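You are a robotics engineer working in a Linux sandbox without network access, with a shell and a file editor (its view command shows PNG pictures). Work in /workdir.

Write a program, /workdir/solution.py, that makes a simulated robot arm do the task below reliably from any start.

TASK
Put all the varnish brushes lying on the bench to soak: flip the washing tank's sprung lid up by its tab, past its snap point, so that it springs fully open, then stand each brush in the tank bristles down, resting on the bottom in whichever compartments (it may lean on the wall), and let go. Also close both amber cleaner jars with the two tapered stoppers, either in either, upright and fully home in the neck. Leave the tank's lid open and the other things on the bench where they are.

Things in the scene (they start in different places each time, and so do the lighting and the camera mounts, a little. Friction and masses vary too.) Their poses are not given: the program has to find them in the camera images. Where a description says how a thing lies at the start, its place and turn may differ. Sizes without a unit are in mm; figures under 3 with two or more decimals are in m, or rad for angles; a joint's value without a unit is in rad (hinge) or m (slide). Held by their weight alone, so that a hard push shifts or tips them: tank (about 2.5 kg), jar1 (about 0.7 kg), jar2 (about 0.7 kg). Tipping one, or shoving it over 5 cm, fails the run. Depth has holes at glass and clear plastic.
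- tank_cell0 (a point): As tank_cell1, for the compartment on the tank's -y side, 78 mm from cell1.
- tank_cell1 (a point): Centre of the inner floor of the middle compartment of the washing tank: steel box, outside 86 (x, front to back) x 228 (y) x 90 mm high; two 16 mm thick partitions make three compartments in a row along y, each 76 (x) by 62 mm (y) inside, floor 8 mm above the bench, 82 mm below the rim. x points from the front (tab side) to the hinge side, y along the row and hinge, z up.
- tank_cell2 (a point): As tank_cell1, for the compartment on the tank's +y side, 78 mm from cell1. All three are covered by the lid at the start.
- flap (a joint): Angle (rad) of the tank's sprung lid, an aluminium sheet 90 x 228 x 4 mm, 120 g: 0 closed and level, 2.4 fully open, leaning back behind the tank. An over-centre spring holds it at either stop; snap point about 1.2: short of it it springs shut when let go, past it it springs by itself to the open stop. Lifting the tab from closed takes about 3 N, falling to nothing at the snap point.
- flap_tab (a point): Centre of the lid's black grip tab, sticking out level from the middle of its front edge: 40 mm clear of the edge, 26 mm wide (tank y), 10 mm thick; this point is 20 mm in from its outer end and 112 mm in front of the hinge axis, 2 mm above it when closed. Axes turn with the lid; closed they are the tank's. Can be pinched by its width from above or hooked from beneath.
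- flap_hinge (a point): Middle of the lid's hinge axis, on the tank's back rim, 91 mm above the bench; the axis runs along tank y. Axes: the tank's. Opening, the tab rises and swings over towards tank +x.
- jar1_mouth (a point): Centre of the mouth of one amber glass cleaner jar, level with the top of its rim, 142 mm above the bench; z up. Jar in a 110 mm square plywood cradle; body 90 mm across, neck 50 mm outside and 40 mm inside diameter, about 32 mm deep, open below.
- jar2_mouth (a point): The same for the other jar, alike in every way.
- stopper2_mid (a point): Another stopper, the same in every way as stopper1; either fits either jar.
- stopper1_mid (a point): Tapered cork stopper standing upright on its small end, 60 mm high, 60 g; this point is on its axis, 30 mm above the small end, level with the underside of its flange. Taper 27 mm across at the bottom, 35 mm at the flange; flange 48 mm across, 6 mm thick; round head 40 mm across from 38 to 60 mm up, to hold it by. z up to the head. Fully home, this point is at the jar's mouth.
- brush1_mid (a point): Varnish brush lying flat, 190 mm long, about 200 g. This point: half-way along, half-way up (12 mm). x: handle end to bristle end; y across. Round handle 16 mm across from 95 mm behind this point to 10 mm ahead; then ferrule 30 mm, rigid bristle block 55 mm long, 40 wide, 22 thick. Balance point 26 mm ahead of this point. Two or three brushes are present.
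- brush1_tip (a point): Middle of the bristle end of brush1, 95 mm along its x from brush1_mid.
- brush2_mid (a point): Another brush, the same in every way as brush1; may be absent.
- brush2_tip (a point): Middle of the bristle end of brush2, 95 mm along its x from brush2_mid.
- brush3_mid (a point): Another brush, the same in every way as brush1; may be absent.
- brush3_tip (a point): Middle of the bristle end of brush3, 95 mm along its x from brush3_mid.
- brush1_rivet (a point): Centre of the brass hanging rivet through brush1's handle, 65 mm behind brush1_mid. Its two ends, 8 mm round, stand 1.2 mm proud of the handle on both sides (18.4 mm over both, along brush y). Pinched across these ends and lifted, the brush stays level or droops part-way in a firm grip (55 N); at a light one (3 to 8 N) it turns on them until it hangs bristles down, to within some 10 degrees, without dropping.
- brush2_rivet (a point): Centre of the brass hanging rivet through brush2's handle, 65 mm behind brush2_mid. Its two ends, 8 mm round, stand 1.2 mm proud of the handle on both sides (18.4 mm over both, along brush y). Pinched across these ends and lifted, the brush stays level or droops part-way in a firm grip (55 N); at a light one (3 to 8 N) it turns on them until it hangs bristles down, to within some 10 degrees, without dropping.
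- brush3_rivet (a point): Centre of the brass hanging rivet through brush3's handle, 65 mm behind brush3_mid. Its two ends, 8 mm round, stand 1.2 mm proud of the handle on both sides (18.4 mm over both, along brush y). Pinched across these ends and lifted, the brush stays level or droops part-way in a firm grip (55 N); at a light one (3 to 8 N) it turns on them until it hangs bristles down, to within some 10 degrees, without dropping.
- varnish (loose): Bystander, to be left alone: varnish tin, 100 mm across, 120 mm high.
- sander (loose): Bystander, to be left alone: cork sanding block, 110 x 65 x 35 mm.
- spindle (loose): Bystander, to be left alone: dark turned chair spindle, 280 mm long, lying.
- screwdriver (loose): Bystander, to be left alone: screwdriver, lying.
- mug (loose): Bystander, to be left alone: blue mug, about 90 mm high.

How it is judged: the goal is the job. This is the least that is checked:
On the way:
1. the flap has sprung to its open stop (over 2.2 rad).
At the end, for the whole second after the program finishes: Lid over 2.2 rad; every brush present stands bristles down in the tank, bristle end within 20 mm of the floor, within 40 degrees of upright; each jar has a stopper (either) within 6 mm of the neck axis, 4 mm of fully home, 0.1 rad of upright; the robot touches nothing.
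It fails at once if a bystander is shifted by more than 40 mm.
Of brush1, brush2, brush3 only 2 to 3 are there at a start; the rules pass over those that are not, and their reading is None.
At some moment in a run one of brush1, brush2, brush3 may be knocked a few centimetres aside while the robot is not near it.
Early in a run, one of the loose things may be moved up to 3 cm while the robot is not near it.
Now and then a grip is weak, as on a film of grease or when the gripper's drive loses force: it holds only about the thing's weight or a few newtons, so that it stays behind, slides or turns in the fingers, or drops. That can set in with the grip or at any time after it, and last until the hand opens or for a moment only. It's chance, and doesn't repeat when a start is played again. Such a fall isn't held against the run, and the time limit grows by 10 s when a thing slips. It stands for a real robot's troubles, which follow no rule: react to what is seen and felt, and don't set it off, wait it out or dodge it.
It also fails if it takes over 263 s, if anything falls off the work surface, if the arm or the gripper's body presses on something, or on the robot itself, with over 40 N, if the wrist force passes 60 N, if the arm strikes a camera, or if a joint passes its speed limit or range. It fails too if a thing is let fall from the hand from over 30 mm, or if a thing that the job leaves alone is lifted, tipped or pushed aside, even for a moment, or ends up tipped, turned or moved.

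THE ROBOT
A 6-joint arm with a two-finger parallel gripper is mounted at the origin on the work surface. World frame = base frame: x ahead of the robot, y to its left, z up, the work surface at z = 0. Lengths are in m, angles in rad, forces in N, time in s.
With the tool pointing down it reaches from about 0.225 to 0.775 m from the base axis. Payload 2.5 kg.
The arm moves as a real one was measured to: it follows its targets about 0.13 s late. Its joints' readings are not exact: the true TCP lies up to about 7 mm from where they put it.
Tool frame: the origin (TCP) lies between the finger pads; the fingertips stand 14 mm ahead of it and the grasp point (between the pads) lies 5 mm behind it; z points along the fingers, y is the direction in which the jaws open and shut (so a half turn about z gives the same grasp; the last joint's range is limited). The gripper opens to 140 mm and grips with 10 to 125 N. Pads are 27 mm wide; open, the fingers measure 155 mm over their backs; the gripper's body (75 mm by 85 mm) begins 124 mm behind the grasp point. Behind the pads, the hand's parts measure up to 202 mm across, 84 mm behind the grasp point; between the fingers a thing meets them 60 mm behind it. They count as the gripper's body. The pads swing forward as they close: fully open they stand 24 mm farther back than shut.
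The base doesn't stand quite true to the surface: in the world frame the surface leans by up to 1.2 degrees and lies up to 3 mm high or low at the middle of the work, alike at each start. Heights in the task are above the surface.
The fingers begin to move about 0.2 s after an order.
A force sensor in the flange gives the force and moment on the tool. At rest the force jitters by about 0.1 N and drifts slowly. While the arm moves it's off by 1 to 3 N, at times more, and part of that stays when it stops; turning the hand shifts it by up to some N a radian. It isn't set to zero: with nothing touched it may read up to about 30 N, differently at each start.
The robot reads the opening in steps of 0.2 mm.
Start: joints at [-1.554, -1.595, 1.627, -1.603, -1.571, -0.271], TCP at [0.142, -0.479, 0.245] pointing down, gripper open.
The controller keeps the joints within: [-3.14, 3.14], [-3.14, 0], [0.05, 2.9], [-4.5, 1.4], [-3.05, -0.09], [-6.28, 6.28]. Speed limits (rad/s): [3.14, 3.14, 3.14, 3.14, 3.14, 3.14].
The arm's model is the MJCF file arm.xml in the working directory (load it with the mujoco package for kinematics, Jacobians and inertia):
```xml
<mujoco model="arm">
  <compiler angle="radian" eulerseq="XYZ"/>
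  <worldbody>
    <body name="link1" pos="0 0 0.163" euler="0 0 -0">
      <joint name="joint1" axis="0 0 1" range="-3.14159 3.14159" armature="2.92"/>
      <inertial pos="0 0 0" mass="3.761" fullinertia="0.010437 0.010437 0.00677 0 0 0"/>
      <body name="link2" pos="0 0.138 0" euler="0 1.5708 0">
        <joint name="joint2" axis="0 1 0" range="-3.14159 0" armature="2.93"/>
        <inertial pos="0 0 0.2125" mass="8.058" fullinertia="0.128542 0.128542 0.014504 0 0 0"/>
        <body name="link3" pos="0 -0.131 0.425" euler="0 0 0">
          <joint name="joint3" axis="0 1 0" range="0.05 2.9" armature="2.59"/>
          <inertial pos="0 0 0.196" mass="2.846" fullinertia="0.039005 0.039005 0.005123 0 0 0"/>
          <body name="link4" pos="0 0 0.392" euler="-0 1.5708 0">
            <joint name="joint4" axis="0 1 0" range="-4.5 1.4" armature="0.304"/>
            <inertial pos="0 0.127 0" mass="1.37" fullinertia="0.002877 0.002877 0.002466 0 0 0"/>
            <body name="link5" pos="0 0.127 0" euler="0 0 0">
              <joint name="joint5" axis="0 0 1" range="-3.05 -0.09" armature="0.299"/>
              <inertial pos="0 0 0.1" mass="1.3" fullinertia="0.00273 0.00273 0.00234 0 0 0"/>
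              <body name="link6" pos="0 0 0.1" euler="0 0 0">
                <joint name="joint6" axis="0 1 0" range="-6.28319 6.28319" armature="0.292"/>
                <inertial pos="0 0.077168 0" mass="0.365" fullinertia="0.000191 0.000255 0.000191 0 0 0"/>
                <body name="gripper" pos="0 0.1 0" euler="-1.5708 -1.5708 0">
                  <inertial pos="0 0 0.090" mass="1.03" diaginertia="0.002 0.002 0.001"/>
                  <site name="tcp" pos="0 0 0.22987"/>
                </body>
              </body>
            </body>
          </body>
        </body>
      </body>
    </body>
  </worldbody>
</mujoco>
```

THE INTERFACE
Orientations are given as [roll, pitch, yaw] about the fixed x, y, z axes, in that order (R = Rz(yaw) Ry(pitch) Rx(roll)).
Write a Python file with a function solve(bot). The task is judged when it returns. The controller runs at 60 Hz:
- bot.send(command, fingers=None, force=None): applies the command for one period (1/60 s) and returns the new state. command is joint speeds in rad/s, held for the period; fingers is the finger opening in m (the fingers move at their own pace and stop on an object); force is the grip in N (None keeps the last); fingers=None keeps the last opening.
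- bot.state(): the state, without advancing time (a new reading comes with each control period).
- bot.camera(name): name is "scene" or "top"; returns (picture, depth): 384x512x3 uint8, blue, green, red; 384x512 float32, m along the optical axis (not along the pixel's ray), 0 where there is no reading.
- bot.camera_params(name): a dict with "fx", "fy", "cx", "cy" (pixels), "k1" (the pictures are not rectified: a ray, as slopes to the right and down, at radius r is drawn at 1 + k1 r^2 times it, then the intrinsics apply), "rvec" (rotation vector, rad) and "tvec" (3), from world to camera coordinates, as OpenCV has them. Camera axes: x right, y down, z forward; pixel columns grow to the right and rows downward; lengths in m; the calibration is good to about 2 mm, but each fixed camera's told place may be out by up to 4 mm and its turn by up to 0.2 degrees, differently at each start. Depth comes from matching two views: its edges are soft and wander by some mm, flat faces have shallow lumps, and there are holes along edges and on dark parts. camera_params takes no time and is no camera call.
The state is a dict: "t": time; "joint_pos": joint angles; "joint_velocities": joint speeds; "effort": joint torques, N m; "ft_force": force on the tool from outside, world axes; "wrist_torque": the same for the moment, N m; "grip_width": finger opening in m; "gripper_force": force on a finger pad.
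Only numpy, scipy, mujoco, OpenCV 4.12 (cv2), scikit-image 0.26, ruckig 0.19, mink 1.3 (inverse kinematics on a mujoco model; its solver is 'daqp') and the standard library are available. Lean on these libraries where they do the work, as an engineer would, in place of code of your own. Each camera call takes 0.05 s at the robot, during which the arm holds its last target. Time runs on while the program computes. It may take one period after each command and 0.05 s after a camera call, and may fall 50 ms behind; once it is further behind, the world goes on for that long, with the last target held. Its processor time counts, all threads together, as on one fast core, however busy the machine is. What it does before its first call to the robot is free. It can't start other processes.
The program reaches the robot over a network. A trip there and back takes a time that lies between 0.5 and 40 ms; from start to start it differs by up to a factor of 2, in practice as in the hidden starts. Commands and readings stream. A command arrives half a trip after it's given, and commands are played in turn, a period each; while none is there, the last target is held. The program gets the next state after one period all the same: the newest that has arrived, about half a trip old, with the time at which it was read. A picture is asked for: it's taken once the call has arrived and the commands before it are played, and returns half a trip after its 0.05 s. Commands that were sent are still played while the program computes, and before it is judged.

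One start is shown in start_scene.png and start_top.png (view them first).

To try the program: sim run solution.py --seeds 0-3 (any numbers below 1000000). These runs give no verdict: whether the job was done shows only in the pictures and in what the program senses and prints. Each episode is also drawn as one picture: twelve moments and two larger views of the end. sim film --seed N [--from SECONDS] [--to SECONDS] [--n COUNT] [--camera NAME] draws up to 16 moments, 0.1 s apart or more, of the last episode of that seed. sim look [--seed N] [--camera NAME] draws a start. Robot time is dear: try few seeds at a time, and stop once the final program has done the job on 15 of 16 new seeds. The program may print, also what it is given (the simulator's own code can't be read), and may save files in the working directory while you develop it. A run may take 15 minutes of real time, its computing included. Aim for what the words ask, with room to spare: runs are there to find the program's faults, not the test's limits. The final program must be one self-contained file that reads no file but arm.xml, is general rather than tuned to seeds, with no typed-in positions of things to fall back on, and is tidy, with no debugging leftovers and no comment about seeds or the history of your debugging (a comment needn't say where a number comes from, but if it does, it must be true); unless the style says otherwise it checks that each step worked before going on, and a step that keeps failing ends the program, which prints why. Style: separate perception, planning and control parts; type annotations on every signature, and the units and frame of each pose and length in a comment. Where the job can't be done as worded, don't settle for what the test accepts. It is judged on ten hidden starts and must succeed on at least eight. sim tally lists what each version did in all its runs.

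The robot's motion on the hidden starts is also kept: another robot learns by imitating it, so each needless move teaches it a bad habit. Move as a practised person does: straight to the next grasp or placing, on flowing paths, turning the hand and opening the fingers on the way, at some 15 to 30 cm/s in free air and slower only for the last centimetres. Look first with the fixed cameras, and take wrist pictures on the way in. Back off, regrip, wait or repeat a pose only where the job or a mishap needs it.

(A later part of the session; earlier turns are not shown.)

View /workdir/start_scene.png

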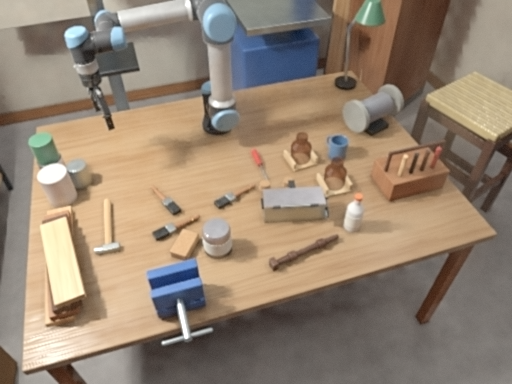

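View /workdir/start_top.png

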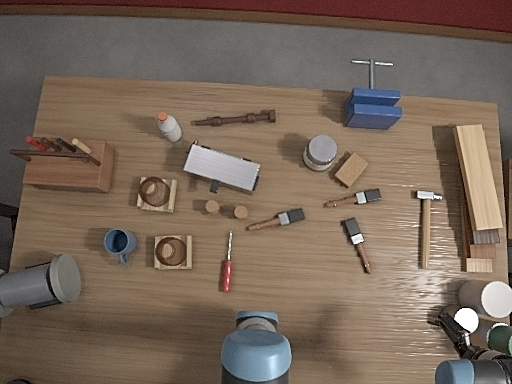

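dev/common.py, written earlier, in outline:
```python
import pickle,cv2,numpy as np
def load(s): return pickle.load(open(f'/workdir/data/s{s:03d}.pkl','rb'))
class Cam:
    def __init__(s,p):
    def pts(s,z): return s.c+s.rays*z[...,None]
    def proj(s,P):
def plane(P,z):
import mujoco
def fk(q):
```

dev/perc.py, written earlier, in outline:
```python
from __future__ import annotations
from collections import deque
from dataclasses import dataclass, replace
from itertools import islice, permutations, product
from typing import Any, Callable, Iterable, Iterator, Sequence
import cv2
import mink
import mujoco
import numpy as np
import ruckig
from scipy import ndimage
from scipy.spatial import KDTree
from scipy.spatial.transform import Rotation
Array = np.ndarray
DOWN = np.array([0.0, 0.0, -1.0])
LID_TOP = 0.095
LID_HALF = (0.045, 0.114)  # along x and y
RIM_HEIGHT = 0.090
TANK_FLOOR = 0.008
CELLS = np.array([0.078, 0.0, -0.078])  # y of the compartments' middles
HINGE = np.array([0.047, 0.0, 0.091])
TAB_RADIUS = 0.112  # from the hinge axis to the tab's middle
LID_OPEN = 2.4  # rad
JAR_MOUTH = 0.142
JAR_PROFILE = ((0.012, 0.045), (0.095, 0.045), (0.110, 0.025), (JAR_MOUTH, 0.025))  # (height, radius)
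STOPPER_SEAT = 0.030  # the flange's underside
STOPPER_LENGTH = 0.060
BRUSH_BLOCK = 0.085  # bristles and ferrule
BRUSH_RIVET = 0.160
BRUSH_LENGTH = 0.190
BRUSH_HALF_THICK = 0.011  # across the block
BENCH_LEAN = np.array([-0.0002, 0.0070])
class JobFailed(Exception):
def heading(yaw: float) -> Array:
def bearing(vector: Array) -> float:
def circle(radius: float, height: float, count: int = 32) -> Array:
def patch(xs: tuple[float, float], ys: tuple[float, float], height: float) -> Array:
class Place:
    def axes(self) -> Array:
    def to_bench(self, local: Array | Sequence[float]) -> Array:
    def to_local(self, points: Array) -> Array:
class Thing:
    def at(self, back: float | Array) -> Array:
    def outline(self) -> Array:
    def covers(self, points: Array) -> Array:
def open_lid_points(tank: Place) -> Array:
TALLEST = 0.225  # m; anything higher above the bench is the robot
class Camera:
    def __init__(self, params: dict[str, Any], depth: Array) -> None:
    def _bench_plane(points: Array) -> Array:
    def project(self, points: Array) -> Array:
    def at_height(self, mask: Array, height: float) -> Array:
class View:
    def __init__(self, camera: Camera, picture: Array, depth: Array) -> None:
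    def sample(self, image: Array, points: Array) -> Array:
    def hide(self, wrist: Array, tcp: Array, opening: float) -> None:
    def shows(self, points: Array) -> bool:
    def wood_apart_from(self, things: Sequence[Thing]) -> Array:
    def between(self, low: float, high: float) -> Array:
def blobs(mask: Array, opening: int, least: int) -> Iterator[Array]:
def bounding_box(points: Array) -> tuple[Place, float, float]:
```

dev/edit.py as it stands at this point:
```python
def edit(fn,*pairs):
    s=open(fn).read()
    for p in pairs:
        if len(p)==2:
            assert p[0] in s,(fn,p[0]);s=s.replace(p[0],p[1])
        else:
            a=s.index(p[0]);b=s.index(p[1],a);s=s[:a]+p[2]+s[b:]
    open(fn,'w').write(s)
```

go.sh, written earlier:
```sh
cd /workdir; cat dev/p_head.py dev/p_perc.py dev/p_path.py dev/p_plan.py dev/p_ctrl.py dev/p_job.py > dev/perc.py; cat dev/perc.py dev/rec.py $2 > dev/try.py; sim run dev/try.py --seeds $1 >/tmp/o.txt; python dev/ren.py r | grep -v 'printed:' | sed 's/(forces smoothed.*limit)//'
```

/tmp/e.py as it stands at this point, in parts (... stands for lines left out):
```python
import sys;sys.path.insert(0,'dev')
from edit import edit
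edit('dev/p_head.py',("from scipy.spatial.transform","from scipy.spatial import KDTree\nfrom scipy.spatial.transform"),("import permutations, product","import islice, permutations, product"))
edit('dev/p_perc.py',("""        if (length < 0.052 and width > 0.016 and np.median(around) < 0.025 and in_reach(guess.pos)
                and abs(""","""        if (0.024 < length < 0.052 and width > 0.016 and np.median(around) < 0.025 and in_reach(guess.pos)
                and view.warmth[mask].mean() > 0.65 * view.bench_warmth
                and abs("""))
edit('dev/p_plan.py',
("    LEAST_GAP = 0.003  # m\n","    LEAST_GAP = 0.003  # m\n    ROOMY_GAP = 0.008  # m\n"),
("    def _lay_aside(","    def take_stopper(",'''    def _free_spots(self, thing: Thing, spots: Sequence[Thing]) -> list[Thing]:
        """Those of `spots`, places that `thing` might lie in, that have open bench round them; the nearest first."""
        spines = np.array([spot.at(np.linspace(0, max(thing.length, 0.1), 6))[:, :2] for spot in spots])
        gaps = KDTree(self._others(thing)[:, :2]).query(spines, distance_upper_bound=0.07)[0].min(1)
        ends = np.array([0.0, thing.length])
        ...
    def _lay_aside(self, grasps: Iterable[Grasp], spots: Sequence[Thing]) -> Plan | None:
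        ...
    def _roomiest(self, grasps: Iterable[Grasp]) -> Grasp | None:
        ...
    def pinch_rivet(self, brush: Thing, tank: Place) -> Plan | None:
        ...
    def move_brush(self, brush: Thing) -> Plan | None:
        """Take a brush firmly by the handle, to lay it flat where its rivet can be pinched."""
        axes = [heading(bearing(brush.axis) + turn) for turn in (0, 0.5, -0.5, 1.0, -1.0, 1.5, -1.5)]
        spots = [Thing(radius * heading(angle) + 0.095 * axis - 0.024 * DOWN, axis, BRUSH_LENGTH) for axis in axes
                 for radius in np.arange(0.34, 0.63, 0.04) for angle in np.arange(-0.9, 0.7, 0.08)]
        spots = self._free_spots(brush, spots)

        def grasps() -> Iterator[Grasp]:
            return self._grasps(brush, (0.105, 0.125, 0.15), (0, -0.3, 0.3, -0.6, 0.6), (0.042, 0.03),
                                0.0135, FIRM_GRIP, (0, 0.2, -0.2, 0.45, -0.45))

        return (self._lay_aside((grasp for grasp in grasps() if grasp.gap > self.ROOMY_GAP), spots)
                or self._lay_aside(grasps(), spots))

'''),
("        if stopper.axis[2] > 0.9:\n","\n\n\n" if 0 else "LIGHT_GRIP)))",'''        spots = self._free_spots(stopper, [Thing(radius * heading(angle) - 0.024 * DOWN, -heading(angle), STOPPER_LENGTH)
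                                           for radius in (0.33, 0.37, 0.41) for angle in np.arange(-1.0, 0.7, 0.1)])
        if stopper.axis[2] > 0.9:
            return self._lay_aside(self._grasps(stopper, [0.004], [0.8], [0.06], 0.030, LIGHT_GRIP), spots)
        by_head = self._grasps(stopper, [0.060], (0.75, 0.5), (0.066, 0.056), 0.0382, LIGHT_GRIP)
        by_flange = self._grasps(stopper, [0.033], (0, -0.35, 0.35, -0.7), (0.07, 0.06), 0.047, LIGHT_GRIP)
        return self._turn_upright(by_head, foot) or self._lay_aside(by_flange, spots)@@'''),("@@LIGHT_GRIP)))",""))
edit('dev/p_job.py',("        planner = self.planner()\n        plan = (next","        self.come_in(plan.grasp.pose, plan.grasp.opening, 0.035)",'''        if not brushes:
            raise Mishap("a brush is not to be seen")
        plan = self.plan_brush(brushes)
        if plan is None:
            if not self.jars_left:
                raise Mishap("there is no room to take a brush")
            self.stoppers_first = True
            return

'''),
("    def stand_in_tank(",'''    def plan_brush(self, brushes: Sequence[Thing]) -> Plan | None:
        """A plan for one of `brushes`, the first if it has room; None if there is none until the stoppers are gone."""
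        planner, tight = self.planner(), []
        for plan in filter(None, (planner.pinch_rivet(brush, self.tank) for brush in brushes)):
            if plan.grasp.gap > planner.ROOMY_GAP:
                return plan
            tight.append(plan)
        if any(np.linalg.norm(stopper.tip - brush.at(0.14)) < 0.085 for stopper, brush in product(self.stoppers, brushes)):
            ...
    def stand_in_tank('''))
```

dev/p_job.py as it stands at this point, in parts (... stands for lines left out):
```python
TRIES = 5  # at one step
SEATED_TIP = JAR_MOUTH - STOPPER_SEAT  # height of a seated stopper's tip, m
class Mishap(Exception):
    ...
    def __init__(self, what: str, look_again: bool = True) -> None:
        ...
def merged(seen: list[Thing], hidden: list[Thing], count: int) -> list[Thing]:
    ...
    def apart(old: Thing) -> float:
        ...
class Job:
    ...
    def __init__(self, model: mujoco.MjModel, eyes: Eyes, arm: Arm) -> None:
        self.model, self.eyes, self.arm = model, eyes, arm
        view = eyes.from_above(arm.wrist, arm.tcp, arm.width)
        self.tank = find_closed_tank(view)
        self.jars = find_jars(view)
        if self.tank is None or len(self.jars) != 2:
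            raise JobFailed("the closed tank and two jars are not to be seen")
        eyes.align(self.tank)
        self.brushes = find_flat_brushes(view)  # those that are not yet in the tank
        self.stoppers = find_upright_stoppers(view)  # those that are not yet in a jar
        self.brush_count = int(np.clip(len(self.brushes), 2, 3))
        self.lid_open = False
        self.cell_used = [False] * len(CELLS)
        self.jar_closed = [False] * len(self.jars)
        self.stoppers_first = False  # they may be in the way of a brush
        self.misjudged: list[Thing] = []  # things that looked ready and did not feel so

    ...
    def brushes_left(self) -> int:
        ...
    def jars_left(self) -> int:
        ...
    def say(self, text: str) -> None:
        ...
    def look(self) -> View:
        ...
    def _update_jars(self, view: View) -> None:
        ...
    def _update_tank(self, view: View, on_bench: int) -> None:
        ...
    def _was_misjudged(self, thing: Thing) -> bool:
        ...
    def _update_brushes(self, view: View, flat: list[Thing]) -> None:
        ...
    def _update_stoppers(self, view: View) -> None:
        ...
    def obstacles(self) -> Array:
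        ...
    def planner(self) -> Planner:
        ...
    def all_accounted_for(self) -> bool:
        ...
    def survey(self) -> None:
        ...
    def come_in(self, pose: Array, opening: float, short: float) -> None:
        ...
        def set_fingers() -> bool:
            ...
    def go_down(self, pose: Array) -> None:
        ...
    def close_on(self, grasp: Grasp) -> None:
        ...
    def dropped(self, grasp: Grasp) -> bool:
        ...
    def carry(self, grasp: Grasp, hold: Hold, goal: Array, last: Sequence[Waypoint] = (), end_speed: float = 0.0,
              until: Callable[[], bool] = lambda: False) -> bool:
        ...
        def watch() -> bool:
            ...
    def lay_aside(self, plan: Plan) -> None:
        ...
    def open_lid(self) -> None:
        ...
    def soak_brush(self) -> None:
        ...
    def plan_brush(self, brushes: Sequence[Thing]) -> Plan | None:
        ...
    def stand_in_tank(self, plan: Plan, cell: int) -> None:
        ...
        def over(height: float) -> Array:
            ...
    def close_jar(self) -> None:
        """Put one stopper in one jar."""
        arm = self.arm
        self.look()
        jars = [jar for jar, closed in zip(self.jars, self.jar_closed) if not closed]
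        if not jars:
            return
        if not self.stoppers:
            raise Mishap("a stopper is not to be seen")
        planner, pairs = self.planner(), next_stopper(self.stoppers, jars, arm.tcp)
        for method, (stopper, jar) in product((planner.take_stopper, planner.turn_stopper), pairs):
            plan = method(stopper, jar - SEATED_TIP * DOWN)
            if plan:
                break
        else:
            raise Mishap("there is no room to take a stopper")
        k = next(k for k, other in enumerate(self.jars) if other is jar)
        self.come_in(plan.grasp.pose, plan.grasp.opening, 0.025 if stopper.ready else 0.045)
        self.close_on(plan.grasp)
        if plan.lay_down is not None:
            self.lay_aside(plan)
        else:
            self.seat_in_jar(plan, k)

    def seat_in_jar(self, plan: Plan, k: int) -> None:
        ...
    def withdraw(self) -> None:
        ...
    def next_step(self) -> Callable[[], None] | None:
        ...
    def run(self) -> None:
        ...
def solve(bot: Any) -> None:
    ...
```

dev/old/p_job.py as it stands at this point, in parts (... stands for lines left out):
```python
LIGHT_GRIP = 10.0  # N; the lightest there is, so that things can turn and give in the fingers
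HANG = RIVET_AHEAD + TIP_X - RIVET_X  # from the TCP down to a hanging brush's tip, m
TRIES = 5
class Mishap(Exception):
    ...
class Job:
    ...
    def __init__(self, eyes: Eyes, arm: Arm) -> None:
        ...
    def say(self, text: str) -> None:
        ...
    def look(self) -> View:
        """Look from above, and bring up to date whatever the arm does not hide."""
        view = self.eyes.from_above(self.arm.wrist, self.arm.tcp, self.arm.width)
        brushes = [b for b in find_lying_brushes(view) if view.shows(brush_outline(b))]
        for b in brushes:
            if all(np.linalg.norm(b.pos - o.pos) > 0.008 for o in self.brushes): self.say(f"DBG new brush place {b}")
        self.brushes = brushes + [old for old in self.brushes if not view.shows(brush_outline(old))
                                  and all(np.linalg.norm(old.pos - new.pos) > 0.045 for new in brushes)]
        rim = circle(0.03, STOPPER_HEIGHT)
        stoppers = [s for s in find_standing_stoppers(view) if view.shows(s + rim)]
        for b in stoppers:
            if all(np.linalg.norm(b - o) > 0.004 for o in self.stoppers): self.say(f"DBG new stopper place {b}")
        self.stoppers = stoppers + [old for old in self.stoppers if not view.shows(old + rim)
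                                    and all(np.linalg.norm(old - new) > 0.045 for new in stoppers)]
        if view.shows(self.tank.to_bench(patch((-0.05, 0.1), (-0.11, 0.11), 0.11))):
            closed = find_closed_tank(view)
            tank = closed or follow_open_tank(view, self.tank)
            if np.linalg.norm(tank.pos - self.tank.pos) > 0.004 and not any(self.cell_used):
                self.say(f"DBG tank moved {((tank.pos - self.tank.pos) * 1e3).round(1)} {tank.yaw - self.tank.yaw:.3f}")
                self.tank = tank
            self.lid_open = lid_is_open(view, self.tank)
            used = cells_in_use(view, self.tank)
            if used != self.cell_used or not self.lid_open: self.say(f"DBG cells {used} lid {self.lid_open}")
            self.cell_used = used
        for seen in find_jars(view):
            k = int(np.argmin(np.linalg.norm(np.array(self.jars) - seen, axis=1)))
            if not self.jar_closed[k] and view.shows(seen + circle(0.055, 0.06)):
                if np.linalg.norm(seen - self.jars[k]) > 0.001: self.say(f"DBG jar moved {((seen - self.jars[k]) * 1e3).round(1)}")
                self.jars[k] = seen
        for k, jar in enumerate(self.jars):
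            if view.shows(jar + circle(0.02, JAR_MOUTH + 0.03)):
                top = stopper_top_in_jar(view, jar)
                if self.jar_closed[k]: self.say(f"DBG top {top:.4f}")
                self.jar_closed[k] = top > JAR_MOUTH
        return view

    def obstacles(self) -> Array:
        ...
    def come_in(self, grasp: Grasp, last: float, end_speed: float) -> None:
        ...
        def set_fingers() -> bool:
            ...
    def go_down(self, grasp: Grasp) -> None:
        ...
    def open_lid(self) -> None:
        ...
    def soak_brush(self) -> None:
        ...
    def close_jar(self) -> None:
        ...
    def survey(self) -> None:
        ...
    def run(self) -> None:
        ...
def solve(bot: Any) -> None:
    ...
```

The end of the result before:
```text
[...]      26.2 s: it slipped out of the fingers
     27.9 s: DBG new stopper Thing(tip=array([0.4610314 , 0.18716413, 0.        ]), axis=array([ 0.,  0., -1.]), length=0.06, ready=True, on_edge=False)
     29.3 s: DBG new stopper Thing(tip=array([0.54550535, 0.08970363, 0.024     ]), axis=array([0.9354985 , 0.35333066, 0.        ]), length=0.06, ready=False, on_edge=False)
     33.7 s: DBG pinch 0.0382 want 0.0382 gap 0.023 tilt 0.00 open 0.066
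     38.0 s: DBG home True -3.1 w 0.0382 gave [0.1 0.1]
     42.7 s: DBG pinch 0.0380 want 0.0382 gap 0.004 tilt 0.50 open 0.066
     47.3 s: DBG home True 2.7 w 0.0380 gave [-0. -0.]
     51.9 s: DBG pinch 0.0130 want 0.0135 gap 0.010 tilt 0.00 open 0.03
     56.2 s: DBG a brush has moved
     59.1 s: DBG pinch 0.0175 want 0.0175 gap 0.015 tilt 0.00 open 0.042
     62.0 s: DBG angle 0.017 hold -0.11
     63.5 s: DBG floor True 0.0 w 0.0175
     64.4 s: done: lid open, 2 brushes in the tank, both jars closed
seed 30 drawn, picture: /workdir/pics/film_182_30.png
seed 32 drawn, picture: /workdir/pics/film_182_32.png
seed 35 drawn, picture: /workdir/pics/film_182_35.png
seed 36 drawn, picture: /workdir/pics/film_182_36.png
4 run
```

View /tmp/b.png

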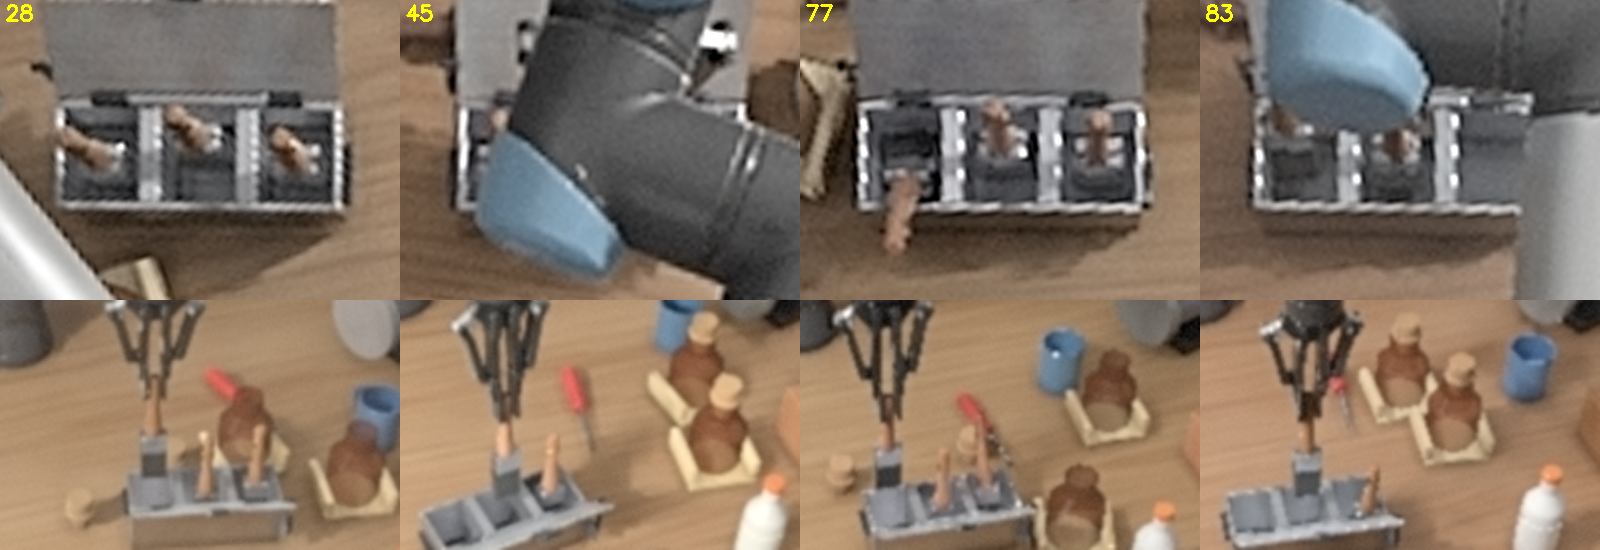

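```bash
cd /workdir && cat dev/tops.py; python dev/tops.py 30:30 30:36 32:49 32:71 35:57 36:30
```

View /tmp/b.png

```text
from common import *
import sys
T=[]
for a in sys.argv[1:]:
    sd,t=a.split(':');e=pickle.load(open(f'data/r{int(sd):03d}.pkl','rb'))
    n,s,pic=min([p for p in e['pics'] if p[0]=='top'],key=lambda p:abs(p[1]['t']-float(t)))
    im=cv2.resize(pic[0][110:300,110:390],None,fx=2.8,fy=2.8,interpolation=cv2.INTER_CUBIC);cv2.putText(im,a,(5,20),0,.7,(0,255,255),2);T.append(im)
T+=[T[0]*0]*(len(T)%2)
cv2.imwrite('/tmp/b.png',np.vstack([np.hstack(T[i:i+2]) for i in range(0,len(T),2)]))
```

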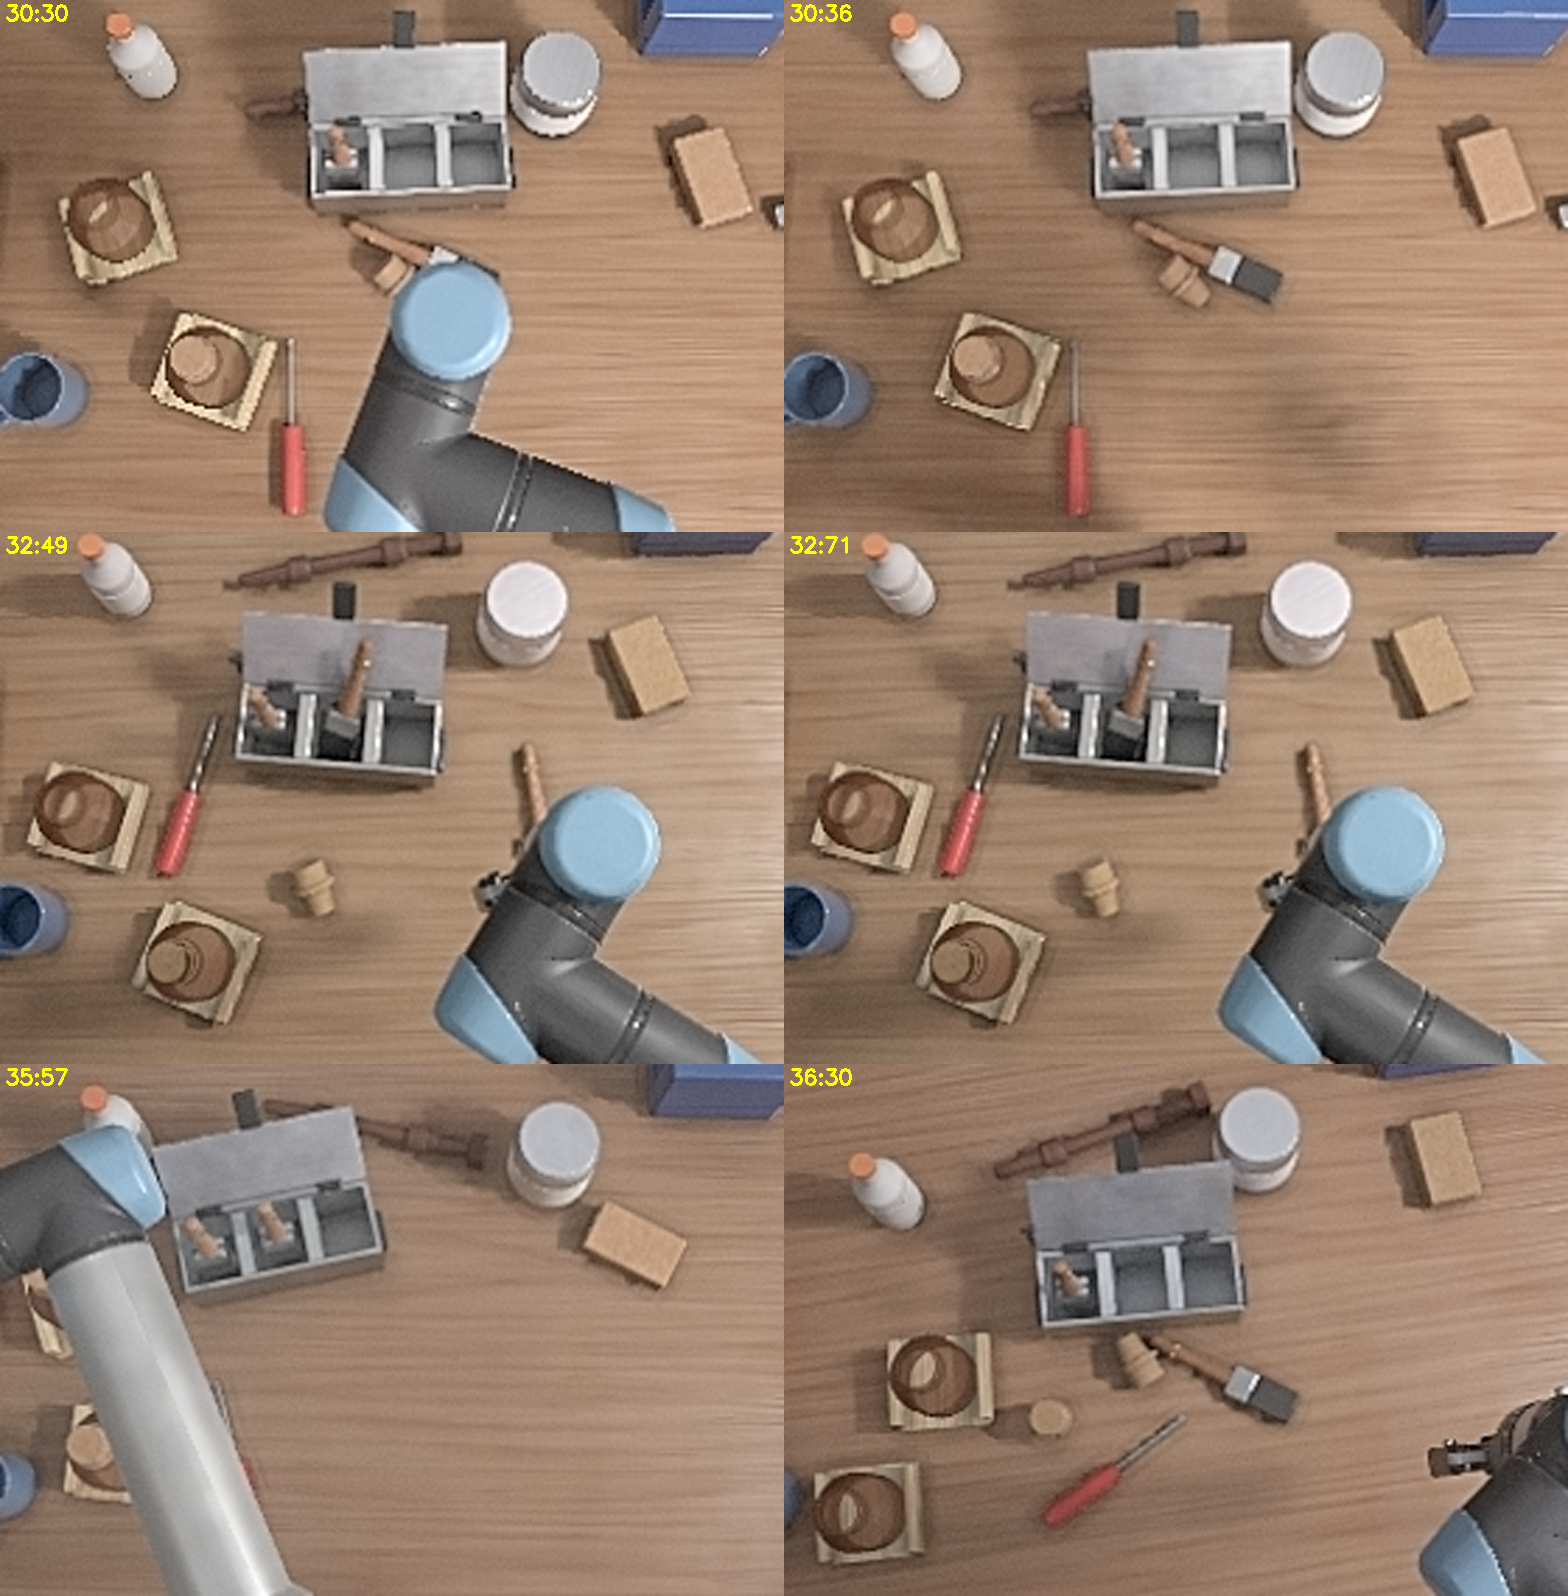

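```bash
cd /workdir && cat > dev/rp.py <<'E'
from common import *
import perc as S,sys,mujoco,time
np.set_printoptions(suppress=True,linewidth=200,precision=3)
model=mujoco.MjModel.from_xml_path('arm.xml')
def setup(sd,t):
    e=pickle.load(open(f'data/r{int(sd):03d}.pkl','rb'))
    class B:
        def camera_params(s,n): return e['P'][n]
        def camera(s,n): return s.pic
    b=B();ey=S.Eyes(b)
    for n,s,pic in e['pics']:
        if n=='top' and s['t']<=t:
            b.pic=pic;q=s['joint_pos'];p,r=fk(q);v=ey.from_above(p-.33*r[:,2],p,s['grip_width']);last=(q,p,r)
            if ey._first is v: tk=S.find_closed_tank(v);J=S.find_jars(v)
    q,p,r=last
    obs=np.vstack([ey.tops()]+[j+S.circle(r_,h) for j in J for h,r_ in S.JAR_PROFILE[1:]]+[S.open_lid_points(tk)])
    return ey,v,tk,J,S.Planner(model,q,S.hand_pose(p,S.bearing(r[:,0])),obs),obs
if __name__=='__main__':
    ey,v,tk,J,P,obs=setup(int(sys.argv[1]),float(sys.argv[2]))
    B=S.find_flat_brushes(v)
    for s in S.find_lying_stoppers(v,ey.fresh(v,B)):
        print(s,J)
        o=P._others(s);d=np.linalg.norm(o[:,:2]-s.at(.03)[:2],axis=1);print(S.Place(s.tip*[1,1,0],S.bearing(s.axis)).to_local(o[d<.07]))
        for g in P._grasps(s,[0.060],(0.75,0.5),(0.066,0.056),0.0382,10):
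            print(g.pose,g.gap,g.hold)
            for j in J:
                out=[]
                for turn in np.radians(sorted(range(-150,181,30),key=abs)):
                    yaw=S.nearest_yaw(g.pose[3]+turn,g.pose[3],2*np.pi);end=g.hold.pose(j+[0,0,.112],yaw);out.append((round(S.clearance(end,g.opening,o),3),int(P._can_do(g,end))))
                print('  ',out)
    for b in B: print(b,P.pinch_rivet(b,tk) is not None,P.move_brush(b) is not None)
E
python dev/rp.py 32 49.5;python dev/rp.py 30 36.5
```

```text
Thing(tip=array([0.394, 0.118, 0.024]), axis=array([-0.893, -0.45 ,  0.   ]), length=0.06, ready=False, on_edge=False) [array([0.514, 0.405, 0.   ]), array([0.34 , 0.273, 0.   ])]
[]
[ 0.448  0.145  0.024 -2.675  0.5    0.   ] 0.020193627161651254 Hold(point=array([0., 0., 0.]), reach=0.06, angle=1.0707963267948966, radius=0.025)
   [(0.011, 1), (0.011, 1), (0.011, 1), (0.011, 1), (0.011, 1), (0.011, 0), (0.011, 1), (0.011, 0), (0.011, 0), (0.011, 0), (0.011, 0), (0.011, 0)]
   [(0.0, 0), (0.0, 0), (0.0, 0), (0.0, 1), (0.0, 1), (0.0, 1), (0.0, 1), (0.0, 1), (0.0, 1), (0.0, 1), (0.0, 1), (0.0, 1)]
[ 0.448  0.145  0.024 -2.675  0.5    0.   ] 0.020193627161651254 Hold(point=array([0., 0., 0.]), reach=0.06, angle=1.0707963267948966, radius=0.025)
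   [(0.011, 1), (0.011, 1), (0.011, 1), (0.011, 1), (0.011, 1), (0.011, 0), (0.011, 1), (0.011, 0), (0.011, 0), (0.011, 0), (0.011, 0), (0.011, 0)]
   [(0.0, 0), (0.0, 0), (0.0, 0), (0.0, 1), (0.0, 1), (0.0, 1), (0.0, 1), (0.0, 1), (0.0, 1), (0.0, 1), (0.0, 1), (0.0, 1)]
Thing(tip=array([0.517, 0.007, 0.024]), axis=array([-0.669, -0.743,  0.   ]), length=0.06, ready=False, on_edge=False) [array([0.622, 0.348, 0.   ]), array([0.433, 0.245, 0.   ])]
[[-0.093  0.027  0.018]
 [-0.089  0.032  0.009]
 [-0.093  0.018  0.015]
 [-0.088  0.022  0.018]
 [-0.083  0.026  0.018]
 [-0.079  0.031  0.013]
 [-0.09   0.013  0.009]
 [-0.069  0.031  0.013]
 [-0.065  0.036  0.01 ]
 [-0.06   0.04   0.011]
 [-0.055  0.045  0.009]
 [-0.054  0.034  0.018]
 [-0.049  0.038  0.018]
 [-0.044  0.043  0.015]
 [-0.04   0.048  0.014]
 [-0.035  0.053  0.01 ]
 [-0.03   0.058  0.008]
 [-0.025  0.061  0.014]
 [-0.02   0.066  0.012]
 [-0.044  0.033  0.018]
 [-0.039  0.038  0.019]
 [-0.034  0.042  0.019]
 [-0.029  0.047  0.019]
 [-0.025  0.051  0.018]
 [-0.019  0.055  0.024]
 [-0.014  0.059  0.023]
 [-0.009  0.064  0.021]
 [-0.035  0.033  0.017]
 [-0.03   0.037  0.019]
 [-0.024  0.041  0.022]
 [-0.02   0.045  0.022]
 [-0.015  0.05   0.022]
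 [-0.01   0.054  0.024]
 [-0.005  0.059  0.024]
 [ 0.     0.063  0.023]
 [-0.026  0.032  0.017]
 [-0.02   0.036  0.023]
 [-0.015  0.04   0.023]
 [-0.01   0.044  0.025]
 [-0.005  0.049  0.024]
 [-0.     0.053  0.024]
 [ 0.005  0.058  0.025]
 [-0.016  0.032  0.018]
 [-0.011  0.035  0.022]
 [-0.006  0.04   0.023]
 [-0.001  0.044  0.023]
 [ 0.004  0.049  0.024]
 [ 0.009  0.053  0.025]
 [-0.007  0.032  0.014]
 [-0.001  0.035  0.022]
 [ 0.004  0.039  0.022]
 [ 0.009  0.044  0.023]
 [ 0.014  0.048  0.024]
 [ 0.007  0.036  0.014]
 [ 0.013  0.04   0.017]
 [ 0.018  0.043  0.02 ]
 [ 0.022  0.04   0.012]]
Thing(tip=array([ 0.53 , -0.079,  0.011]), axis=array([-0.421, -0.907,  0.   ]), length=0.19, ready=True, on_edge=False) False False
```

```bash
cd /workdir && cat > /tmp/e.py <<'E'
import sys;sys.path.insert(0,'dev')
from edit import edit
edit('dev/p_head.py',("import islice,","import chain, islice,"))
edit('dev/p_plan.py',
('''            return self._grasps(brush, (0.105, 0.125, 0.15), (0, -0.3, 0.3, -0.6, 0.6), (0.042, 0.03),
                                0.0135, FIRM_GRIP, (0, 0.2, -0.2, 0.45, -0.45))
''','''            leans, block = (0, -0.3, 0.3, -0.6, 0.6), 0.022 if brush.on_edge else 0.040
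            for rolls in ((0,), (0.2, -0.2, 0.45, -0.45)):
                yield from self._grasps(brush, (0.105, 0.125, 0.15), leans, (0.042, 0.03), 0.0135, FIRM_GRIP, rolls)
                yield from self._grasps(brush, (0.045, 0.025), leans, [block + 0.022], block, FIRM_GRIP, rolls)
'''),("firmly by the handle,","firmly by handle or block,"),
("        spots = self._free_spots(stopper,","@@@END" if 0 else "        return self._turn_upright(by_head",'''        def by_head(lying: Thing) -> Iterator[Grasp]:
            return self._grasps(lying, [STOPPER_LENGTH], (0.75, 0.5), (0.066, 0.056), 0.0382, LIGHT_GRIP)

        if abs(stopper.axis[2]) < 0.9 and (plan := self._turn_upright(by_head(stopper), foot)):
            return plan
        spots = [Thing(radius * heading(angle) - 0.024 * DOWN, -heading(angle), STOPPER_LENGTH)
                 for radius in (0.31, 0.35, 0.39) for angle in np.arange(-1.0, 0.7, 0.1)]
        spots = [spot for spot in self._free_spots(stopper, spots) if all(
            grasp.gap > 0.02 for grasp in islice(by_head(spot), 1)) ]
@@'''))
s=open('dev/p_plan.py').read();a=s.index("        spots = [spot for spot in self._free_spots(stopper, spots)")
s=s[:a]+'''        spots = [spot for spot in self._free_spots(stopper, spots)
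                 if clearance(hand_pose(spot.at(STOPPER_LENGTH), bearing(spot.axis), 0.75), 0.066, others) > 0.025]
        if stopper.axis[2] > 0.9:
            return self._lay_aside(self._grasps(stopper, [0.004], [0.8], [0.06], 0.030, LIGHT_GRIP), spots)
        by_flange = self._grasps(stopper, [0.033], (0, -0.35, 0.35, -0.7), (0.07, 0.06), 0.047, LIGHT_GRIP)
        return self._lay_aside(by_flange, spots)
'''
s=s.replace('''        def by_head(lying: Thing) -> Iterator[Grasp]:
            return self._grasps(lying, [STOPPER_LENGTH], (0.75, 0.5), (0.066, 0.056), 0.0382, LIGHT_GRIP)

        if abs(stopper.axis[2]) < 0.9 and (plan := self._turn_upright(by_head(stopper), foot)):
            return plan
''','''        by_head = self._grasps(stopper, [STOPPER_LENGTH], (0.75, 0.5), (0.066, 0.056), 0.0382, LIGHT_GRIP)
        if abs(stopper.axis[2]) < 0.9 and (plan := self._turn_upright(by_head, foot)):
            return plan
        others = self._others(stopper)
''')
open('dev/p_plan.py','w').write(s)
edit('dev/p_head.py',("import chain, islice,","import islice,"))
edit('dev/p_job.py',("        if any(np.linalg.norm(stopper.tip - brush.at(0.14)) < 0.085 for stopper, brush in product(self.stoppers, brushes)):",
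"        if any(stopper.ready and np.linalg.norm(stopper.tip - brush.at(0.14)) < 0.085\n               for stopper, brush in product(self.stoppers, brushes)):"),
('''            raise Mishap("there is no room to take a stopper")''','''            self.stoppers_first = False
            raise Mishap("there is no room to take a stopper")'''))
E
python /tmp/e.py; tail -22 dev/p_plan.py;cat dev/p_head.py dev/p_perc.py dev/p_path.py dev/p_plan.py dev/p_ctrl.py dev/p_job.py > dev/perc.py; python dev/rp.py 30 36.5 | tail -1;  bash dev/go.sh 30,32 dev/inj_drop.py 2>&1 | grep -v "new stopper" | cut -c1-250; bash dev/go.sh 37,38 dev/inj_rim.py 2>&1 | grep -v "new stopper" | cut -c1-250
```

```text
                far = others[np.linalg.norm(others[:, :2] - foot[:2], axis=1) > 0.05]
                grasp = replace(grasp, gap=min(grasp.gap, clearance(seated, opening, far)))
                if grasp.gap > 0.012:
                    return Plan(grasp, grasp.pose[3])
                if grasp.gap > (best.gap if best else self.LEAST_GAP):
                    best = grasp
        return best and Plan(best, best.pose[3])

    def turn_stopper(self, stopper: Thing, foot: Array) -> Plan | None:
        """Take a fallen stopper and turn the wrist to stand it at `foot` (m, bench frame), or lay it aside."""
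        by_head = self._grasps(stopper, [STOPPER_LENGTH], (0.75, 0.5), (0.066, 0.056), 0.0382, LIGHT_GRIP)
        if abs(stopper.axis[2]) < 0.9 and (plan := self._turn_upright(by_head, foot)):
            return plan
        others = self._others(stopper)
        spots = [Thing(radius * heading(angle) - 0.024 * DOWN, -heading(angle), STOPPER_LENGTH)
                 for radius in (0.31, 0.35, 0.39) for angle in np.arange(-1.0, 0.7, 0.1)]
        spots = [spot for spot in self._free_spots(stopper, spots)
                 if clearance(hand_pose(spot.at(STOPPER_LENGTH), bearing(spot.axis), 0.75), 0.066, others) > 0.025]
        if stopper.axis[2] > 0.9:
            return self._lay_aside(self._grasps(stopper, [0.004], [0.8], [0.06], 0.030, LIGHT_GRIP), spots)
        by_flange = self._grasps(stopper, [0.033], (0, -0.35, 0.35, -0.7), (0.07, 0.06), 0.047, LIGHT_GRIP)
        return self._lay_aside(by_flange, spots)
Thing(tip=array([ 0.53 , -0.079,  0.011]), axis=array([-0.421, -0.907,  0.   ]), length=0.19, ready=True, on_edge=False) False True
seed 30: ran (62.23 s, 1.62 s of it while the program computed)
  peaks : {'wrist_N': 8.66, 'joint_speed': 0.35}
      6.1 s: DBG jar moved [-19.5  20.6   0. ]
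      9.4 s: DBG pinch 0.0175 want 0.0175 gap 0.050 tilt 0.00 open 0.042
    INJECT drop b 11.0
     12.1 s: it slipped out of the fingers
     13.8 s: DBG a brush has moved
     17.3 s: DBG pinch 0.0175 want 0.0175 gap 0.014 tilt 0.00 open 0.042
     20.6 s: DBG angle -0.193 hold 0.11
     22.5 s: DBG floor True -0.6 w 0.0175
     25.8 s: DBG pinch 0.0385 want 0.0382 gap 0.014 tilt 0.00 open 0.066
    INJECT drop s 27.2
     28.0 s: it slipped out of the fingers
     32.0 s: there is no room to take a stopper
     38.8 s: DBG pinch 0.0148 want 0.0135 gap 0.004 tilt 0.30 open 0.03
     43.7 s: DBG a brush has moved
     47.2 s: DBG pinch 0.0175 want 0.0175 gap 0.038 tilt 0.00 open 0.042
     50.0 s: DBG angle 0.075 hold -0.11
     51.6 s: DBG floor True 0.0 w 0.0175
     55.9 s: DBG pinch 0.0373 want 0.0382 gap 0.007 tilt 0.75 open 0.066
     59.9 s: DBG home True 11.0 w 0.0373 gave [0.1 0.3]
     60.8 s: done: lid open, 2 brushes in the tank, both jars closed
seed 32: stopped at 105.94 s: the program stopped with an error, or used up its computing time (105.94 s, 3.66 s of it while the program computed)
  peaks : {'wrist_N': 11.09, 'joint_speed': 0.6}
      8.8 s: DBG tank moved [2.8 2.9 0. ] -0.013
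      9.2 s: DBG pinch 0.0175 want 0.0175 gap 0.025 tilt 0.00 open 0.042
    INJECT drop b 11.5
     12.5 s: it slipped out of the fingers
     14.2 s: DBG stray Thing(tip=array([0.66911201, 0.30191554, 0.01995417]), axis=array([ 0.2419219 , -0.97029573,  0.        ]), length=0.19, ready=False, on_edge=True)
     14.2 s: DBG stray Thing(tip=array([0.67632525, 0.3057267 , 0.01963384]), axis=array([ 0.2419219 , -0.97029573,  0.        ]), length=0.19, ready=False, on_edge=True)
     17.2 s: DBG stray Thing(tip=array([0.66889859, 0.2983087 , 0.02046176]), axis=array([ 0.2419219 , -0.97029573,  0.        ]), length=0.19, ready=False, on_edge=True)
     17.5 s: DBG pinch 0.0175 want 0.0175 gap 0.050 tilt 0.00 open 0.042
     21.2 s: DBG angle -0.047 hold -0.11
     22.8 s: DBG floor True -0.4 w 0.0175
     23.1 s: DBG a brush has moved
     26.2 s: DBG stray Thing(tip=array([0.67630245, 0.30570092, 0.01972273]), axis=array([ 0.2419219 , -0.97029573,  0.        ]), length=0.19, ready=False, on_edge=True)
     26.5 s: DBG pinch 0.0382 want 0.0382 gap 0.018 tilt 0.00 open 0.066
    INJECT drop s 27.6
     28.8 s: it slipped out of the fingers
     32.0 s: DBG stray Thing(tip=array([0.67246211, 0.30660712, 0.01836744]), axis=array([ 0.27563736, -0.9612617 ,  0.        ]), length=0.19, ready=False, on_edge=True)
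     32.0 s: DBG stray Thing(tip=array([0.6764101 , 0.30582265, 0.0193029 ]), axis=array([ 0.2419219 , -0.97029573,  0.        ]), length=0.19, ready=False, on_edge=True)
     34.9 s: DBG stray Thing(tip=array([0.67279182, 0.30558991, 0.01966586]), axis=array([ 0.2419219 , -0.97029573,  0.        ]), length=0.19, ready=False, on_edge=True)
     35.2 s: DBG pinch 0.0382 want 0.0382 gap 0.027 tilt 0.00 open 0.066
     39.0 s: DBG home True -0.2 w 0.0382 gave [ 0.4 -2.8]
     39.2 s: DBG stray Thing(tip=array([0.67251858, 0.30527763, 0.02074323]), axis=array([ 0.2419219 , -0.97029573,  0.        ]), length=0.19, ready=False, on_edge=True)
     42.3 s: DBG stray Thing(tip=array([0.67292605, 0.30574331, 0.01913663]), axis=array([ 0.2419219 , -0.97029573,  0.        ]), length=0.19, ready=False, on_edge=True)
     42.6 s: DBG pinch 0.0460 want 0.047 gap 0.047 tilt 0.00 open 0.07
     47.5 s: DBG stray Thing(tip=array([0.67933615, 0.30665866, 0.01906798]), axis=array([ 0.27563736, -0.9612617 ,  0.        ]), length=0.19, ready=False, on_edge=True)
     48.0 s: DBG stray Thing(tip=array([0.6765804 , 0.30601523, 0.01863874]), axis=array([ 0.2419219 , -0.97029573,  0.        ]), length=0.19, ready=False, on_edge=True)
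     48.4 s: DBG stray Thing(tip=array([0.67617764, 0.30555978, 0.02020952]), axis=array([ 0.2419219 , -0.97029573,  0.        ]), length=0.19, ready=False, on_edge=True)
     48.9 s: DBG stray Thing(tip=array([0.67299621, 0.3058235 , 0.01885996]), axis=array([ 0.2419219 , -0.97029573,  0.        ]), length=0.19, ready=False, on_edge=True)
     49.4 s: DBG stray Thing(tip=array([0.67258681, 0.3053556 , 0.02047423]), axis=array([ 0.2419219 , -0.97029573,  0.        ]), length=0.19, ready=False, on_edge=True)
     49.8 s: DBG stray Thing(tip=array([0.67301426, 0.30584412, 0.01878881]), axis=array([ 0.2419219 , -0.97029573,  0.        ]), length=0.19, ready=False, on_edge=True)
     50.3 s: DBG stray Thing(tip=array([0.66954258, 0.30577716, 0.01858163]), axis=array([ 0.2419219 , -0.97029573,  0.        ]), length=0.19, ready=False, on_edge=True)
     50.8 s: DBG stray Thing(tip=array([0.66956913, 0.30580783, 0.01847578]), axis=array([ 0.2419219 , -0.97029573,  0.        ]), length=0.19, ready=False, on_edge=True)
     51.3 s: DBG stray Thing(tip=array([0.6763571 , 0.30576271, 0.01950963]), axis=array([ 0.2419219 , -0.97029573,  0.        ]), length=0.19, ready=False, on_edge=True)
     51.7 s: DBG stray Thing(tip=array([0.67289848, 0.3057118 , 0.01924533]), axis=array([ 0.2419219 , -0.97029573,  0.        ]), length=0.19, ready=False, on_edge=True)
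     51.7 s: DBG stray Thing(tip=array([0.67650126, 0.30592574, 0.01894737]), axis=array([ 0.2419219 , -0.97029573,  0.        ]), length=0.19, ready=False, on_edge=True)
     54.8 s: DBG stray Thing(tip=array([0.67651601, 0.30594241, 0.01888986]), axis=array([ 0.2419219 , -0.97029573,  0.        ]), length=0.19, ready=False, on_edge=True)
     55.1 s: DBG pinch 0.0389 want 0.0382 gap 0.046 tilt 0.75 open 0.066
     58.9 s: DBG home True 29.6 w 0.0389 gave [0.1 0. ]
     58.9 s: the stopper met the rim
     60.4 s: DBG home True 9.1 w 0.0389 gave [-7.8 -0.3]
     65.0 s: DBG pinch 0.0175 want 0.0175 gap 0.049 tilt 0.00 open 0.042
     67.5 s: DBG angle 0.082 hold 0.11
     69.2 s: DBG floor True 0.2 w 0.0175
     69.4 s: DBG stray Thing(tip=array([0.66945909, 0.3023128 , 0.01857005]), axis=array([ 0.2419219 , -0.97029573,  0.        ]), length=0.19, ready=False, on_edge=True)
     74.0 s: DBG pinch 0.0133 want 0.0135 gap 0.027 tilt 0.00 open 0.042
     80.8 s: DBG stray Thing(tip=array([0.50036111, 0.15697392, 0.0190629 ]), axis=array([0.98480775, 0.17364818, 0.        ]), length=0.19, ready=False, on_edge=True)
     80.8 s: DBG stray Thing(tip=array([0.4998476 , 0.16634289, 0.02026459]), axis=array([0.9781476 , 0.20791169, 0.        ]), length=0.19, ready=False, on_edge=True)
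     83.9 s: DBG pinch 0.0150 want 0.0135 gap 0.034 tilt 0.00 open 0.042
     89.6 s: DBG stray Thing(tip=array([0.48692331, 0.17801631, 0.01800063]), axis=array([0.93969262, 0.34202014, 0.        ]), length=0.19, ready=False, on_edge=True)
     89.6 s: DBG stray Thing(tip=array([0.49005602, 0.17778407, 0.02015597]), axis=array([0.93969262, 0.34202014, 0.        ]), length=0.19, ready=False, on_edge=True)
     93.4 s: DBG pinch 0.0133 want 0.0135 gap 0.027 tilt 0.00 open 0.042
     97.6 s: DBG a brush has moved
    100.5 s: DBG pinch 0.0175 want 0.0175 gap 0.050 tilt 0.00 open 0.042
    103.2 s: DBG angle 0.157 hold -0.11
    105.0 s: DBG floor True -0.2 w 0.0175Traceback (most recent call last):
      File "/workdir/dev/try.py", line 1613, in solve
        finally: pickle.dump(dict(log=r.log,pics=r.pics,P=P),open(f'/workdir/data/r{k}.pkl','wb'))
                 ~~~~~~~~~~~^^^^^^^^^^^^^^^^^^^^^^^^^^^^^^^^^^^^^^^^^^^^^^^^^^^^^^^^^^^^^^^^^^^^^^
    OSError: [Errno 27] File too large
    
    105.9 s: done: lid open, 3 brushes in the tank, both jars closed
seed 30 drawn, picture: /workdir/pics/film_184_30.png
seed 32 drawn, picture: /workdir/pics/film_184_32.png
2 run

seed 37: ran (60.78 s, 0.23 s of it while the program computed)
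  peaks : {'wrist_N': 23.13, 'joint_speed': 0.42}
      9.6 s: DBG pinch 0.0175 want 0.0175 gap 0.030 tilt 0.00 open 0.042
     13.3 s: DBG angle 0.199 hold -0.11
     14.1 s: DBG floor True 75.1 w 0.0175
     14.1 s: the brush met the rim
     14.7 s: DBG angle -0.183 hold 0.11
     16.7 s: DBG floor True -3.0 w 0.0175
     20.7 s: DBG pinch 0.0175 want 0.0175 gap 0.050 tilt 0.00 open 0.042
     23.4 s: DBG angle -0.069 hold 0.11
     25.1 s: DBG floor True -0.5 w 0.0175
     29.4 s: DBG pinch 0.0175 want 0.0175 gap 0.050 tilt 0.00 open 0.042
     32.5 s: DBG angle -0.056 hold -0.11
     33.9 s: DBG floor True 3.3 w 0.0175
     37.3 s: DBG pinch 0.0382 want 0.0382 gap 0.031 tilt 0.00 open 0.066
    INJECT jar error [0.16 0.99 0.  ]
     40.4 s: DBG home True 27.2 w 0.0382 gave [ 0.1 -0. ]
     40.4 s: the stopper met the rim
     41.3 s: DBG home True 28.6 w 0.0382 gave [7.9 0.8]
     41.3 s: the stopper met the rim
     42.5 s: DBG home True 28.3 w 0.0382 gave [-7.9 -0.9]
     42.5 s: the stopper met the rim
     43.5 s: DBG home True 28.5 w 0.0382 gave [-4.7  6.4]
     43.5 s: the stopper met the rim
     44.5 s: DBG home True 28.3 w 0.0382 gave [3.3 7.3]
     44.5 s: the stopper met the rim
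     46.4 s: DBG home True -0.9 w 0.0382 gave [ 2.  -6.7]
     49.8 s: DBG pinch 0.0382 want 0.0382 gap 0.034 tilt 0.00 open 0.066
    INJECT jar error [-0.81 -0.59  0.  ]
     53.2 s: DBG home True 36.6 w 0.0380 gave [ 0. -0.]
     53.2 s: the stopper met the rim
     54.3 s: DBG home True 35.8 w 0.0380 gave [8.1 0.9]
     54.3 s: the stopper met the rim
     55.4 s: DBG home True 36.2 w 0.0380 gave [-7.9 -0.8]
     55.4 s: the stopper met the rim
     56.4 s: DBG home True 36.2 w 0.0380 gave [-4.7  6.5]
     56.4 s: the stopper met the rim
     57.4 s: DBG home True 34.8 w 0.0380 gave [3.4 7.4]
     57.4 s: the stopper met the rim
     58.5 s: DBG home True 36.3 w 0.0380 gave [ 4.7 -6.5]
     58.5 s: the stopper met the rim
     59.5 s: DBG home True 36.4 w 0.0380 gave [-3.2 -7.3]
    Gave up: a stopper does not go into its jar
seed 38: ran (53.38 s, 0.25 s of it while the program computed)
  peaks : {'wrist_N': 19.9, 'joint_speed': 0.34}
      3.6 s: DBG tank shift [-0.2  9.   0. ] 0.010
      6.7 s: DBG a brush has moved
     10.4 s: DBG pinch 0.0175 want 0.0175 gap 0.050 tilt 0.00 open 0.042
     14.2 s: DBG angle 0.051 hold 0.11
     14.8 s: DBG floor True 75.5 w 0.0175
     14.8 s: the brush met the rim
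     15.3 s: DBG angle -0.184 hold 0.17
     17.4 s: DBG floor True -4.3 w 0.0175
     22.2 s: DBG pinch 0.0175 want 0.0175 gap 0.050 tilt 0.00 open 0.042
     25.8 s: DBG angle -0.210 hold 0.11
     27.7 s: DBG floor True -0.6 w 0.0175
     32.6 s: DBG pinch 0.0175 want 0.0175 gap 0.050 tilt 0.00 open 0.042
     36.2 s: DBG angle -0.094 hold 0.11
     37.9 s: DBG floor True -0.8 w 0.0175
     41.3 s: DBG pinch 0.0382 want 0.0382 gap 0.024 tilt 0.00 open 0.066
    INJECT jar error [-0.06  1.    0.  ]
     45.8 s: DBG home True 28.8 w 0.0382 gave [ 0.1 -0. ]
     45.8 s: the stopper met the rim
     46.8 s: DBG home True 28.8 w 0.0382 gave [7.9 0.6]
     46.8 s: the stopper met the rim
     47.9 s: DBG home True 28.5 w 0.0382 gave [-8.  -0.6]
     47.9 s: the stopper met the rim
     48.9 s: DBG home True 28.4 w 0.0382 gave [-4.5  6.6]
     48.9 s: the stopper met the rim
     49.9 s: DBG home True 28.0 w 0.0382 gave [3.5 7.2]
     49.9 s: the stopper met the rim
     51.1 s: DBG home True 26.9 w 0.0382 gave [ 4.5 -6.6]
     51.1 s: the stopper met the rim
     52.1 s: DBG home True 26.0 w 0.0382 gave [-3.3 -7.2]
    Gave up: a stopper does not go into its jar
seed 37 drawn, picture: /workdir/pics/film_186_37.png
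seed 38 drawn, picture: /workdir/pics/film_186_38.png
2 run
```

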